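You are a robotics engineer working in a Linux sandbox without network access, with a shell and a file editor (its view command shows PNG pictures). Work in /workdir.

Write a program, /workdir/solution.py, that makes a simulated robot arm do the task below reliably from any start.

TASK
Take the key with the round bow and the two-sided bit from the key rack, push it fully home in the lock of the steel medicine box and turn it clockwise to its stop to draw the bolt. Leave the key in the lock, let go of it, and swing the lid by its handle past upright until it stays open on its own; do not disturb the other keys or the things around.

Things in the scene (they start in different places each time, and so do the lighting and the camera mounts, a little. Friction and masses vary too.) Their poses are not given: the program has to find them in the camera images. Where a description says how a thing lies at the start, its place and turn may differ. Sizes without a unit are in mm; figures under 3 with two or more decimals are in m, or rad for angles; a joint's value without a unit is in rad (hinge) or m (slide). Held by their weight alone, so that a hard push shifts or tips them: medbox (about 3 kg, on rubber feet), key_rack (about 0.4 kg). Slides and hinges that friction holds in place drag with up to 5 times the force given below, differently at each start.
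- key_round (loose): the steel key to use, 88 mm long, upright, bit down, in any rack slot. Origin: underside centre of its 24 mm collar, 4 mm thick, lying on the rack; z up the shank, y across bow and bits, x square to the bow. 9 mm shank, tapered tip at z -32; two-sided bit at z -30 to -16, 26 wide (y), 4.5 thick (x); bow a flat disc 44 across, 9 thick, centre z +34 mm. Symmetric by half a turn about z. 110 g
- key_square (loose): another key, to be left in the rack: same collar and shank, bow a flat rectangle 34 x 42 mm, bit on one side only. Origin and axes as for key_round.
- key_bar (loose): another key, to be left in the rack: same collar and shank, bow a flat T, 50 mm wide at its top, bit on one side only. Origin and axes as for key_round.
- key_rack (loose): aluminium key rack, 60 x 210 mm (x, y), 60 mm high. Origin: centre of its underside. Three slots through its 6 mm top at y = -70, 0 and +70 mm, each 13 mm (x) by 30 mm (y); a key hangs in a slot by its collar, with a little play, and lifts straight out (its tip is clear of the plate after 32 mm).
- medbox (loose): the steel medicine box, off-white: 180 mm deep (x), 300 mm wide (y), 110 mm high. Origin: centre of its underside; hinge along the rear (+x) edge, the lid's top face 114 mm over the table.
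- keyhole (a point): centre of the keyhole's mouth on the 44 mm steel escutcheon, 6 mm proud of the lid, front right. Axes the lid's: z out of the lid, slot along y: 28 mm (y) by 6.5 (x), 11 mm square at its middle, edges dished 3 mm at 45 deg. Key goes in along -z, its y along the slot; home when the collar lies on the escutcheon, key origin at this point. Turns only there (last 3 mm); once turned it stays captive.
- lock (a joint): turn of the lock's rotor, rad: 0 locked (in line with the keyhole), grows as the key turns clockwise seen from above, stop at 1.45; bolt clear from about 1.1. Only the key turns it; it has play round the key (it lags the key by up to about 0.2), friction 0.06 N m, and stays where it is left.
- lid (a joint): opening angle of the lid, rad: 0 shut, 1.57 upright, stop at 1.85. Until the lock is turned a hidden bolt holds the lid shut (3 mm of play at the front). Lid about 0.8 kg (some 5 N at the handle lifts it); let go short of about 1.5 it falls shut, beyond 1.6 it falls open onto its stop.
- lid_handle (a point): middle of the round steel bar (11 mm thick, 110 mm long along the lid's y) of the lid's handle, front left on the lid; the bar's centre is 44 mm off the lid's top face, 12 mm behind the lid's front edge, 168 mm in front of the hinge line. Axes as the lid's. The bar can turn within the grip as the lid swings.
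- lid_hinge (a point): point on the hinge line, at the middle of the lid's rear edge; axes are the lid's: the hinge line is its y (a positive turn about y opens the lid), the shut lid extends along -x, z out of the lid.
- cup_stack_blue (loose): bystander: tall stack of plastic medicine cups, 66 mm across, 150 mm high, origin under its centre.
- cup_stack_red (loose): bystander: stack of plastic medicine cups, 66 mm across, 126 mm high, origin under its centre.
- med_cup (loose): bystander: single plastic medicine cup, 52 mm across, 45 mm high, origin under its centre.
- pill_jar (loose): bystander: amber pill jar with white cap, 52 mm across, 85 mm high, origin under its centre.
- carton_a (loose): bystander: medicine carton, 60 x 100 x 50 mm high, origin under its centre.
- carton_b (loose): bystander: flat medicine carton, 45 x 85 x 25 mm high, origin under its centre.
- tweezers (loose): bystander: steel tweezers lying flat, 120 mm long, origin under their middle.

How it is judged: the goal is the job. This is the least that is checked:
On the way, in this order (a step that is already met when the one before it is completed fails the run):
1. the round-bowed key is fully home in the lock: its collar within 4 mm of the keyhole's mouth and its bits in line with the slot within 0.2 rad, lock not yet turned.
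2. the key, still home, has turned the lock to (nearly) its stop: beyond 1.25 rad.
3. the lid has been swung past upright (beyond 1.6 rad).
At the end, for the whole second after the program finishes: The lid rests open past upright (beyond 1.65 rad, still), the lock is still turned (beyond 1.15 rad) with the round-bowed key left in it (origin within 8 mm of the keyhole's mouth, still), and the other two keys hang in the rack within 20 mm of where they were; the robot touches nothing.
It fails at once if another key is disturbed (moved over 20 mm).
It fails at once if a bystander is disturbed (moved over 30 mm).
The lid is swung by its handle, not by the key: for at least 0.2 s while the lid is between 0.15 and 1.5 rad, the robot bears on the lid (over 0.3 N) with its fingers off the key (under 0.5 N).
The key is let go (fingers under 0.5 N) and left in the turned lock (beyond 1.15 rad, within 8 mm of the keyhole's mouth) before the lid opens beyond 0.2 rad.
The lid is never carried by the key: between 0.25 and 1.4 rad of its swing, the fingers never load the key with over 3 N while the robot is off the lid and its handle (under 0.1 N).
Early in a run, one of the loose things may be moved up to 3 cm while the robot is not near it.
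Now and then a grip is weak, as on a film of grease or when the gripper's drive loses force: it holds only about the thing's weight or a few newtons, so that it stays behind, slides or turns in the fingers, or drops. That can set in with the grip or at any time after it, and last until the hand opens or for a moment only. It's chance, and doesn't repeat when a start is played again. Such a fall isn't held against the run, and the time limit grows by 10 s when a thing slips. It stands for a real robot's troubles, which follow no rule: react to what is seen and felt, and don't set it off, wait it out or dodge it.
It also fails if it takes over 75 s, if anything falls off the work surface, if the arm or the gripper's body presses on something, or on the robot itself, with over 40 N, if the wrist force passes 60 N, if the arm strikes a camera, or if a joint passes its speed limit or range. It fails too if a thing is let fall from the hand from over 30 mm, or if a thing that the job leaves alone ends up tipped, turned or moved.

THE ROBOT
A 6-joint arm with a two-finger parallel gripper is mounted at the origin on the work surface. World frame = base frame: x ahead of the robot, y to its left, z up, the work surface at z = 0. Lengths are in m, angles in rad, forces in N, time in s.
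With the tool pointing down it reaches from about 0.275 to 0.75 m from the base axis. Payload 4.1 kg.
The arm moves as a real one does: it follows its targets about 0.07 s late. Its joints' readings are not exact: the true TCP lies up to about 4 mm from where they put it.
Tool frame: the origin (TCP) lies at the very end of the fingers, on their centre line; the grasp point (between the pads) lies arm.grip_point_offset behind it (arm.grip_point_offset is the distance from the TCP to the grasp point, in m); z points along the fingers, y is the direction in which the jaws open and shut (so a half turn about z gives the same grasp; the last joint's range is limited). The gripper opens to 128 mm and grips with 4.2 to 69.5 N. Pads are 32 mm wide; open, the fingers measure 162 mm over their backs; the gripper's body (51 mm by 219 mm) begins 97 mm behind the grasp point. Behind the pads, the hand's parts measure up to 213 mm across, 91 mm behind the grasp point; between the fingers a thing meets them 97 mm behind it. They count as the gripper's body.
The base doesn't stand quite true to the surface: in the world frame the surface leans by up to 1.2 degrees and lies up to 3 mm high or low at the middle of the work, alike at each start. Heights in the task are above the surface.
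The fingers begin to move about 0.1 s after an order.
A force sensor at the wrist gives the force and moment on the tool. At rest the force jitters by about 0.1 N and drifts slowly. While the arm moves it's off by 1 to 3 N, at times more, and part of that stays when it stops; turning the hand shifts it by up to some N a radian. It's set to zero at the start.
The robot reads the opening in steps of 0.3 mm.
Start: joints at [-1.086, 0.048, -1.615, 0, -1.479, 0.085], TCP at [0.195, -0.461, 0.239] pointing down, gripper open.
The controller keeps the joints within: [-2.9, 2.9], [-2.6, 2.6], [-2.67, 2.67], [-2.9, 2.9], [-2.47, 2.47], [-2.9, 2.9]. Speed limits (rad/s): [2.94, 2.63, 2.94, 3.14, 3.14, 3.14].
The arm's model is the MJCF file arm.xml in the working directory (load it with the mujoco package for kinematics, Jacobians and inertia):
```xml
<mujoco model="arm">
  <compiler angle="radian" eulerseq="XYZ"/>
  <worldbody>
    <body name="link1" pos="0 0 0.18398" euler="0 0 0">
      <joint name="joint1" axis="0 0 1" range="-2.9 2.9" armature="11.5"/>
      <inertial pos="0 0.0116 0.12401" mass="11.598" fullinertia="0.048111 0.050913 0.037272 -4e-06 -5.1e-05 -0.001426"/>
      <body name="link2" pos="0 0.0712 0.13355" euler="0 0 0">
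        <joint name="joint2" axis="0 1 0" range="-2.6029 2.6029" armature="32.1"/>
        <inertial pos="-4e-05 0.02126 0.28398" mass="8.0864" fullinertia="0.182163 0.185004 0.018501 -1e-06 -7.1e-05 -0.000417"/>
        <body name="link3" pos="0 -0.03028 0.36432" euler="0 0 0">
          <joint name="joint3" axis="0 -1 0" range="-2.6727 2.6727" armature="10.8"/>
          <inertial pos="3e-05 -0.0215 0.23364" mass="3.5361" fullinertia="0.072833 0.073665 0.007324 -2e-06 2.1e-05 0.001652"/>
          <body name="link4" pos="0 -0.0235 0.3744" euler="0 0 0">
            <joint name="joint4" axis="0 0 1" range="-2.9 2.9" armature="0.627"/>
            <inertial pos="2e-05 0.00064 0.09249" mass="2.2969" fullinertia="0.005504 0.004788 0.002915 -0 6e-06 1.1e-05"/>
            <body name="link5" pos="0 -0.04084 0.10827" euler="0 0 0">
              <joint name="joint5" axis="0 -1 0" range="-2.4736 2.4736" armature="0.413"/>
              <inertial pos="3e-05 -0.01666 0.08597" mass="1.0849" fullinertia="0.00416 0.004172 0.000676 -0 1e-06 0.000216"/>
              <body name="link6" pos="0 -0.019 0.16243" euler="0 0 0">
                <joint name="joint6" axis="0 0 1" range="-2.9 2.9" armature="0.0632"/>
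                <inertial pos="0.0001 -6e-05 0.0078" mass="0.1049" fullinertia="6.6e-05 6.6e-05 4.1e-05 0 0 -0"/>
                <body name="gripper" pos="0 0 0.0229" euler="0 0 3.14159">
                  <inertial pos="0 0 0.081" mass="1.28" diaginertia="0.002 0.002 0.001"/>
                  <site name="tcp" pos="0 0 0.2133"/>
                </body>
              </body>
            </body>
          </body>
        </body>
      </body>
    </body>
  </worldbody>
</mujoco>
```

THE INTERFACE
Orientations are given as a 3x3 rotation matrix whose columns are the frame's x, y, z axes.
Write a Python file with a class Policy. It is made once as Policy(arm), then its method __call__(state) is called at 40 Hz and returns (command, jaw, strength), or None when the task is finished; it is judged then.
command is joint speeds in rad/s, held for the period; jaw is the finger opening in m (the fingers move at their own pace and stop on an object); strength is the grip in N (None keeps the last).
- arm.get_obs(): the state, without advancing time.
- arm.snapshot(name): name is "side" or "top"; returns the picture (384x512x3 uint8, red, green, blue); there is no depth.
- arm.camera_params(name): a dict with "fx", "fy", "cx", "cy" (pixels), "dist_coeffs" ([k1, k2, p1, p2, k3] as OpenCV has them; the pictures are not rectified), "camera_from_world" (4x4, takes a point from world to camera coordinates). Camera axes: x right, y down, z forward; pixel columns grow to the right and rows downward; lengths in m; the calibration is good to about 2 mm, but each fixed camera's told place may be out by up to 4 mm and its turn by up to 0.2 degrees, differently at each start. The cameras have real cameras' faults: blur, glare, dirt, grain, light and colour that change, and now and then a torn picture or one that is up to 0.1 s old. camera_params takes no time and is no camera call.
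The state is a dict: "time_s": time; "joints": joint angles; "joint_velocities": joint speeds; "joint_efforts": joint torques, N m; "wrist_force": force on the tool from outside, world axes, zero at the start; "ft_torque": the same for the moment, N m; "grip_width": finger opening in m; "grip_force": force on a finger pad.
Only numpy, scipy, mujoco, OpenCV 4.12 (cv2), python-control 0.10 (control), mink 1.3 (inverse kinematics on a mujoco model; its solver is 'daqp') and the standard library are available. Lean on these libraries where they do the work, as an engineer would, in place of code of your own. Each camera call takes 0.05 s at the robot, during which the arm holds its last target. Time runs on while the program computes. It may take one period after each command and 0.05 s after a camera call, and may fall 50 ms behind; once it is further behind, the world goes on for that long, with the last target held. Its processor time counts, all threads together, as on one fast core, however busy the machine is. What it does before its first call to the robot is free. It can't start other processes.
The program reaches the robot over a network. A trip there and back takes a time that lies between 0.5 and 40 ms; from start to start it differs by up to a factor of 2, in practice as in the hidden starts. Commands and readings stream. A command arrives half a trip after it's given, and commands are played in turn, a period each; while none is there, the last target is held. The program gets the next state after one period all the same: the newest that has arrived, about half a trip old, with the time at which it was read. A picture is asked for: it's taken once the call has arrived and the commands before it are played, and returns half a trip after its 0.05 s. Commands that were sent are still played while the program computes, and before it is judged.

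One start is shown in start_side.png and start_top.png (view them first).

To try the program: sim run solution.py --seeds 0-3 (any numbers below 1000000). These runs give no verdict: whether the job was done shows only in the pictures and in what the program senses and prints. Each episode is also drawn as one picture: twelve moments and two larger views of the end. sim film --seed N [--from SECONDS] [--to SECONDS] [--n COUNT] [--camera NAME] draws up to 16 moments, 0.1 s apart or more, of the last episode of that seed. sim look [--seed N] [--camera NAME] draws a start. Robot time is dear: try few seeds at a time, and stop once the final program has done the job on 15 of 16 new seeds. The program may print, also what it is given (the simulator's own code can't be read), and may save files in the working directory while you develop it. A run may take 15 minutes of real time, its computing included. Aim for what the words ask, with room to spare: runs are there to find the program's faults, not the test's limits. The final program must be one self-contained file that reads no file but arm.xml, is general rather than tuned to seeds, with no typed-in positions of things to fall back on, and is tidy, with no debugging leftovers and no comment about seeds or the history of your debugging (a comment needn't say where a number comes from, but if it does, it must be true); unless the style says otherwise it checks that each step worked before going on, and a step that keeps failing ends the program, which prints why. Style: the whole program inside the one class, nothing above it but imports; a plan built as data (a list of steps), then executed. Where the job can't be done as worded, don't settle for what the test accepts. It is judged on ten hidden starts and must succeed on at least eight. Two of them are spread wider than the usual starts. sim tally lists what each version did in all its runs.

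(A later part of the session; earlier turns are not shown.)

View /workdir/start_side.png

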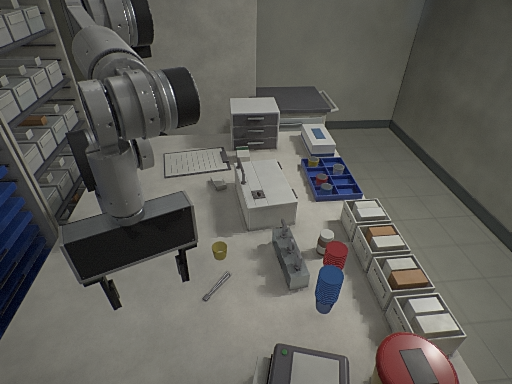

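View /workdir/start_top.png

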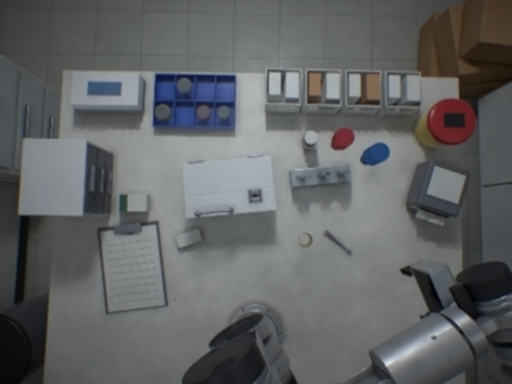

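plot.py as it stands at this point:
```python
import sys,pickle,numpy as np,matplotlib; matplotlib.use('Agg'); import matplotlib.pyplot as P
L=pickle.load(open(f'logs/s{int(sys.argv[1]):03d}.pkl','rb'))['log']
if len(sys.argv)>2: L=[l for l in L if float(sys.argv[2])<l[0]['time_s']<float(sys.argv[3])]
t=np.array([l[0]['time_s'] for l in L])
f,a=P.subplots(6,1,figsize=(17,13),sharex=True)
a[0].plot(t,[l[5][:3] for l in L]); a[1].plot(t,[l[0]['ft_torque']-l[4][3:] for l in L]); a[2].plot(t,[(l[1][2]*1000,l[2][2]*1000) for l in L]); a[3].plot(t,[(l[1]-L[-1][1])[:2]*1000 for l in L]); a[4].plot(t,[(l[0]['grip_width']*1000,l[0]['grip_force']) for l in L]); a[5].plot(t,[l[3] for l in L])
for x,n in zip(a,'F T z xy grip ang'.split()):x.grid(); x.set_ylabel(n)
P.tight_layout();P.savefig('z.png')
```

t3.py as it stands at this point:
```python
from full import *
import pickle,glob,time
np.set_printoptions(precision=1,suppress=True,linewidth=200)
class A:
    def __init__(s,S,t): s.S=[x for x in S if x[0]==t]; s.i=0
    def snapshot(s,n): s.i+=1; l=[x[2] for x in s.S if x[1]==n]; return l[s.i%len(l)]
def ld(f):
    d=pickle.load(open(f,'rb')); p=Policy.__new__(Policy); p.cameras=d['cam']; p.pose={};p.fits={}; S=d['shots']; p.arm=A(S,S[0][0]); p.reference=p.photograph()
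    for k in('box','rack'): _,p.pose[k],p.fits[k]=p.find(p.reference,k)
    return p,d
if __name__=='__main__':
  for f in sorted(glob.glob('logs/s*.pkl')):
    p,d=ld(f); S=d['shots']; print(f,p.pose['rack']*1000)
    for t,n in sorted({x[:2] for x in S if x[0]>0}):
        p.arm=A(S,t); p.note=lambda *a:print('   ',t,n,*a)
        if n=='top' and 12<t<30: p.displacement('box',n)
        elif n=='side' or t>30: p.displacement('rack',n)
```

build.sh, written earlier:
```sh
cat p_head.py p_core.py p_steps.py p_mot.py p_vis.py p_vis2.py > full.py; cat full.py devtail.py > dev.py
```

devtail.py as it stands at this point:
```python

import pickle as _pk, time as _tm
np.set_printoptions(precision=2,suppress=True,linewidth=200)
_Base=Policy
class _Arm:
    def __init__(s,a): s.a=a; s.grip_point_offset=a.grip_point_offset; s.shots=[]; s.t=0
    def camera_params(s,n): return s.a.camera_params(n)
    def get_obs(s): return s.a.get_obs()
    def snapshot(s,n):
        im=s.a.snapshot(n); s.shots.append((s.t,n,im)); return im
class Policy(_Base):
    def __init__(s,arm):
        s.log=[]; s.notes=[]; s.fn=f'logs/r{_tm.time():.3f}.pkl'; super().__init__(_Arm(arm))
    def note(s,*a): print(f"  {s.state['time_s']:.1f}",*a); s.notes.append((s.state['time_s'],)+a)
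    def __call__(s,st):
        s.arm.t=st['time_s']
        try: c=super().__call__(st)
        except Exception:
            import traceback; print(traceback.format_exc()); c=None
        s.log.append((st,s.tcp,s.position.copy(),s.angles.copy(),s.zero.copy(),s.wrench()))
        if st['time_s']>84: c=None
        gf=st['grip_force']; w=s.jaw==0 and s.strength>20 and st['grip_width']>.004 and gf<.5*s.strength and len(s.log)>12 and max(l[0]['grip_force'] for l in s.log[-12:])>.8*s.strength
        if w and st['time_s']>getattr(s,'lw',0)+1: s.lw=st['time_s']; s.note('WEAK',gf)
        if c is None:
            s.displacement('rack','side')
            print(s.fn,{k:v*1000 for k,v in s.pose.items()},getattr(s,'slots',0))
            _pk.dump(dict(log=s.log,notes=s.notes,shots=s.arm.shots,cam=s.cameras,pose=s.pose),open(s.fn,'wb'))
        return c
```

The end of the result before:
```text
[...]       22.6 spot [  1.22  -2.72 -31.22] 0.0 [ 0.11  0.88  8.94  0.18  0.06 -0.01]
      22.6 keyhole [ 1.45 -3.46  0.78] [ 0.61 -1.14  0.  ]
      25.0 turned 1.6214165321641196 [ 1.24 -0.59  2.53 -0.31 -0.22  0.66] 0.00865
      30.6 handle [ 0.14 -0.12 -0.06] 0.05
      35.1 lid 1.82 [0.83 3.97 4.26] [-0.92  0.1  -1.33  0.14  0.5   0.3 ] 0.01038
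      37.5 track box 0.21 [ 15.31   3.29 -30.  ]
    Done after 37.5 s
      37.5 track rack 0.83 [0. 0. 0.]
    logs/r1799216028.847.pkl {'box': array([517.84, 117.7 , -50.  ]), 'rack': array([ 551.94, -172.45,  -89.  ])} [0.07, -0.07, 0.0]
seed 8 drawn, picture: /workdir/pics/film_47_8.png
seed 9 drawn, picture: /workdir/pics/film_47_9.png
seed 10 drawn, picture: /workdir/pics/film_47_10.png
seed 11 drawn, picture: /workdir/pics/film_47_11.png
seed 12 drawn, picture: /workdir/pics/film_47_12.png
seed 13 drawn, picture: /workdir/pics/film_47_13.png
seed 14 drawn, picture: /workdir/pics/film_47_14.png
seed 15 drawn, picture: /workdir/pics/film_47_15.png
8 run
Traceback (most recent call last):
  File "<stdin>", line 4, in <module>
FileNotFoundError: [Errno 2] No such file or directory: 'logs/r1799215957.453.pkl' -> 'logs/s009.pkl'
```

```bash
cd /workdir; mv logs/s008.pkl logs/s009.pkl; sed -i "s/{_tm.time():.3f}/{_tm.time():.6f}/" devtail.py; python - <<'P'
import re,os
for b in re.split(r'\n(?=seed \d+: )','\n'+open('last.log').read()):
    m=re.match(r'seed (\d+):.*?(logs/r[\d.]+pkl)',b,re.S)
    if m and os.path.exists(m[2]): os.rename(m[2],f'logs/s{int(m[1]):03d}.pkl')
P
python plot.py 14 29 37; sim film --seed 14 --from 33.6 --to 36.6 --n 4
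```

View /workdir/z.png

View /workdir/pics/film_47_14.png

```text
picture: /workdir/pics/part_1_14.png
```

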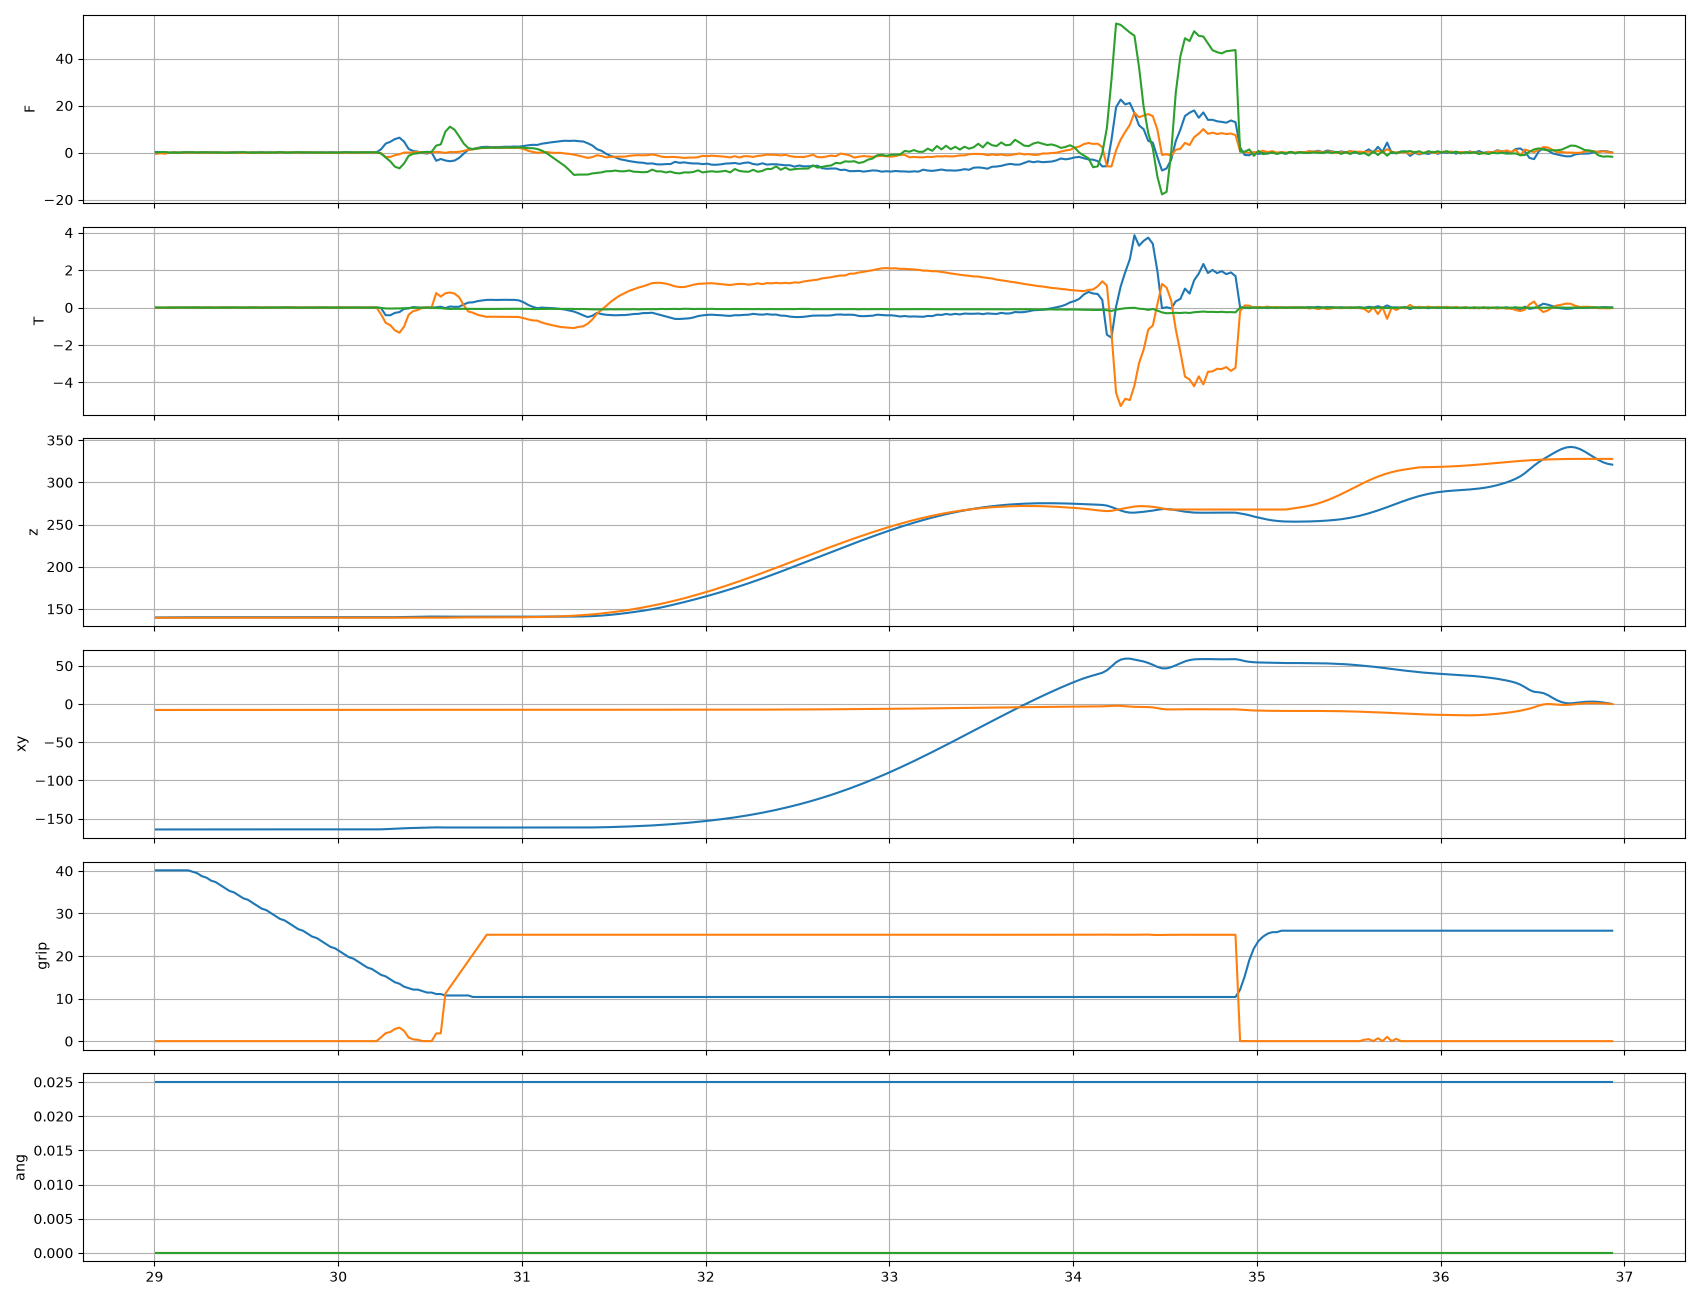

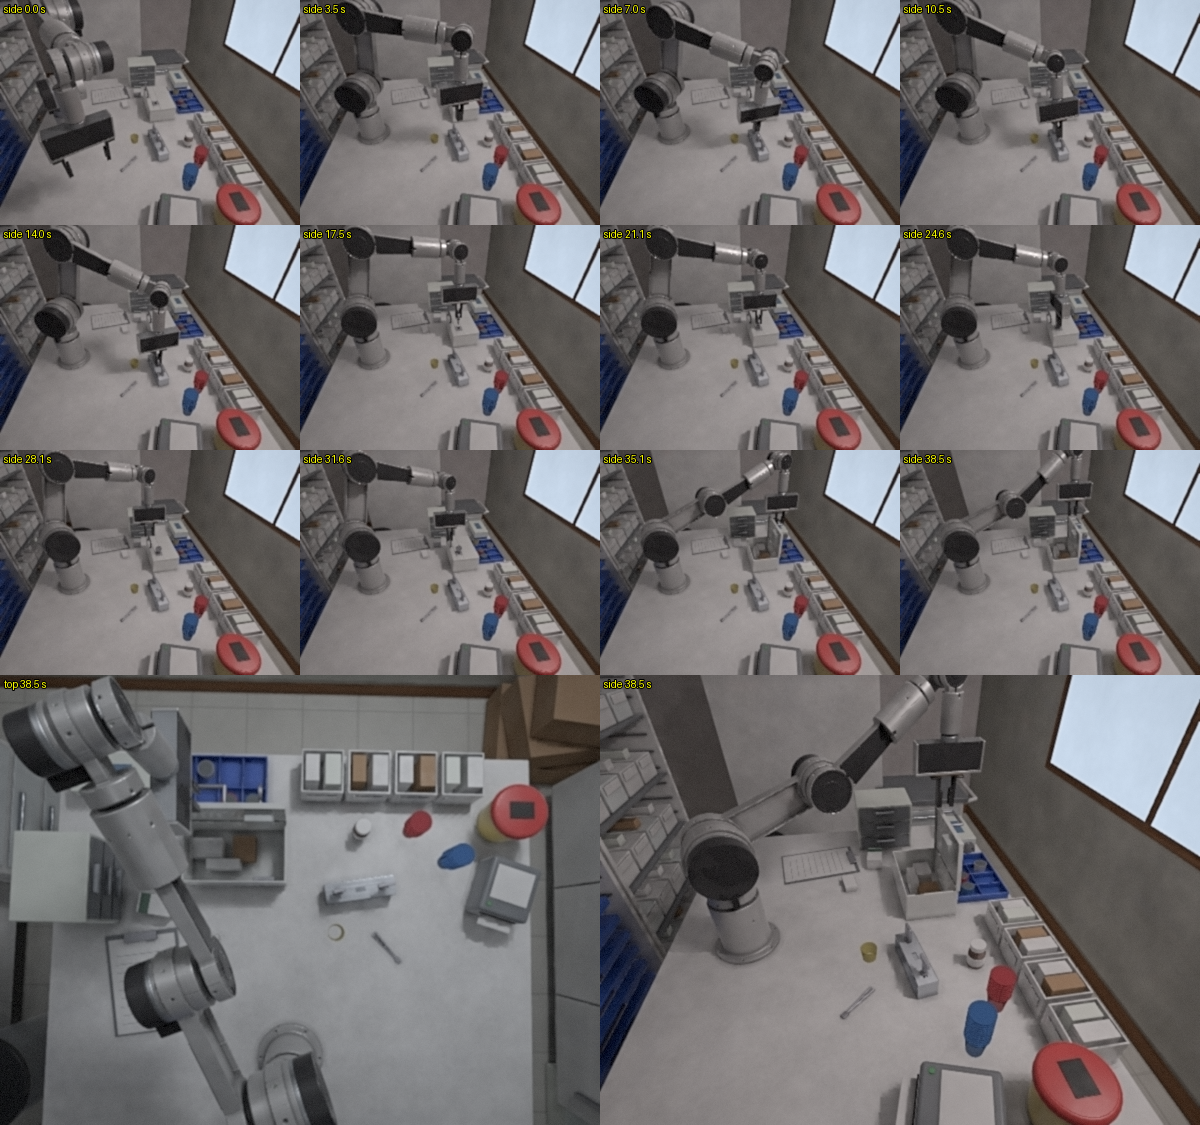

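```bash
cd /workdir; cat > t4.py <<'E'
from t3 import *
np.set_printoptions(precision=1,suppress=True,linewidth=200)
R=[]
for f in sorted(glob.glob('logs/s*.pkl')):
    p,d=ld(f); S=d['shots']; p.note=lambda *a:0
    tt=[n[0] for n in d['notes'] if n[1]=='turned']
    if not tt: continue
    true=[l[1] for l in d['log'] if l[0]['time_s']<tt[0]][-1][:2]
    t=min(x[0] for x in S if x[0]>12 and x[1]=='top'); ref=p.reference; p.arm=A(S,t); sh=p.displacement('box','top')
    row=[p.place(po+sh,p.KEYHOLE)[:2]-true for po in(p.pose['box'],p.fits['box']['top'],p.fits['box']['side'])]
    for n in p.CAMERAS:
        ax=np.arange(-36,37)*.001; G=np.stack(np.meshgrid(ax,ax,[0],indexing='ij'),-1)[:,:,0]+p.KEYHOLE-[0,0,.001]
        v=cv2.remap(ref[n],p.project(n,p.place(p.fits['box'][n],G)),None,cv2.INTER_CUBIC)
        dark=cv2.blur(v,(25,25))-cv2.blur(v,(25,7))
        dark=cv2.blur(v,(35,31))-cv2.GaussianBlur(v,(0,0),sigmaX=6,sigmaY=3)
        dark=dark[24:-24,24:-24]; i=np.array(np.unravel_index(dark.argmax(),dark.shape))-12
        row.append(p.place(p.fits['box'][n]+sh,p.KEYHOLE+[*i*.001,0])[:2]-true)
    fe=[n for n in d['notes'] if n[1]=='feel'][-1]; tb=[n[0] for n in d['notes'] if n[1]=='bias'][0]
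    key=[l[1] for l in d['log'] if l[0]['time_s']<tb][-1][:2]
    row+=[p.place(po,[0,fe[2],0])[:2]-key for po in(p.pose['rack'],p.fits['rack']['top'])]
    R.append(np.array(row)*1000); print(f[5:9],R[-1].ravel(),true*1000)
R=np.array(R); print(R.mean(0).ravel(),'\n',R.std(0).ravel())
for k in(0,1): print(np.corrcoef(R[:,:,k].T)[-2:].round(2).tolist())
pickle.dump(R,open('R.pkl','wb'))
E
sh build.sh; python t4.py
```

```text
s000 [ 8.7  0.8 10.8  1.2  6.4 -1.   9.1 12.7  3.6  0.5 -0.6  0.1  0.4  2.4] [520.8  57.2]
s001 [ 3.8  4.3  1.2  6.4  5.8 -1.  -2.4  9.9  1.5 -5.8  1.7  4.9  0.6 10.2] [518.1 -24.9]
s002 [ 8.7  1.1  8.7  0.7  8.7  2.3  8.9  1.7  8.3  6.4 -0.3 -2.7  0.1 -2.4] [440.   81.4]
s003 [ 8.1 -2.2  7.8 -2.2  8.4 -2.2  5.8 -2.2  5.5 -3.3 -0.8 -2.  -0.5 -2. ] [543.9  16.3]
s004 [ 2.1 -0.9  3.2 -0.8  1.  -1.6  1.3 -5.5  1.  -1.6 -1.1 -2.4 -2.6 -2.2] [470.1 112.3]
s005 [ 2.4  0.3  2.   0.2  2.8  1.   1.   0.   2.5  2.9 -0.3 -0.5 -2.4  2.2] [518.7  20. ]
s006 [ 6.5  0.5  4.7  0.2  8.5  2.2  0.7  0.6  5.  -2.5 -0.8  1.9 -4.   3.7] [530.5  70.3]
s007 [ 3.5 -0.2  2.9 -1.2  4.5  3.4  4.1 -0.3  3.7  4.6 -0.5  0.8  0.1  1.8] [497.4 116.6]
s009 [ 5.3  2.7  9.2  1.7  1.8  4.7  8.  -0.2 -0.2  4.9  2.4  0.3  5.3  1. ] [527.  121.9]
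s010 [ 6.9  3.   9.1  0.9  5.1  9.1  3.   0.9  2.8 13.5  3.7 -3.4  2.7 -3.6] [454.1  80.2]
s011 [ 2.3 -1.   1.1 -0.3  3.3 -2.5 -1.6  3.9  3.1  7.5  4.  -1.2  4.1 -2. ] [449.4  62.9]
s012 [ 2.5  8.5  5.6  7.9 -0.6  9.3  2.9  2.2 -3.6  1.6 -0.  -3.1  0.4 -3.2] [492.8 130.3]
s013 [ 4.1  3.8  5.8  2.4  2.8  7.6  3.9  2.6  0.5  3.9  3.4 -0.4  5.6  0. ] [528.1 142.2]
s014 [ 1.2  1.8 -0.1  4.   1.5 -5.  -0.1  4.   0.4 -2.   3.  -1.7  2.9  0.2] [572.4  88. ]
s015 [ 2.5  2.4  1.8  4.1  2.6 -2.5  1.8  3.1  1.5 -4.4  2.2  0.3  2.4  0.5] [492.1  49.3]
[ 4.6  1.7  4.9  1.7  4.2  1.6  3.1  2.2  2.4  1.8  1.1 -0.6  1.   0.4] 
 [2.5 2.5 3.4 2.7 2.8 4.3 3.4 4.3 2.7 5.  1.8 2.1 2.7 3.4]
[[-0.3, -0.19, -0.32, -0.32, -0.31, 1.0, 0.85], [-0.13, 0.09, -0.35, 0.11, -0.34, 0.85, 1.0]]
[[0.03, 0.2, -0.24, 0.46, -0.5, 1.0, 0.96], [0.07, 0.26, -0.27, 0.53, -0.53, 0.96, 1.0]]
```

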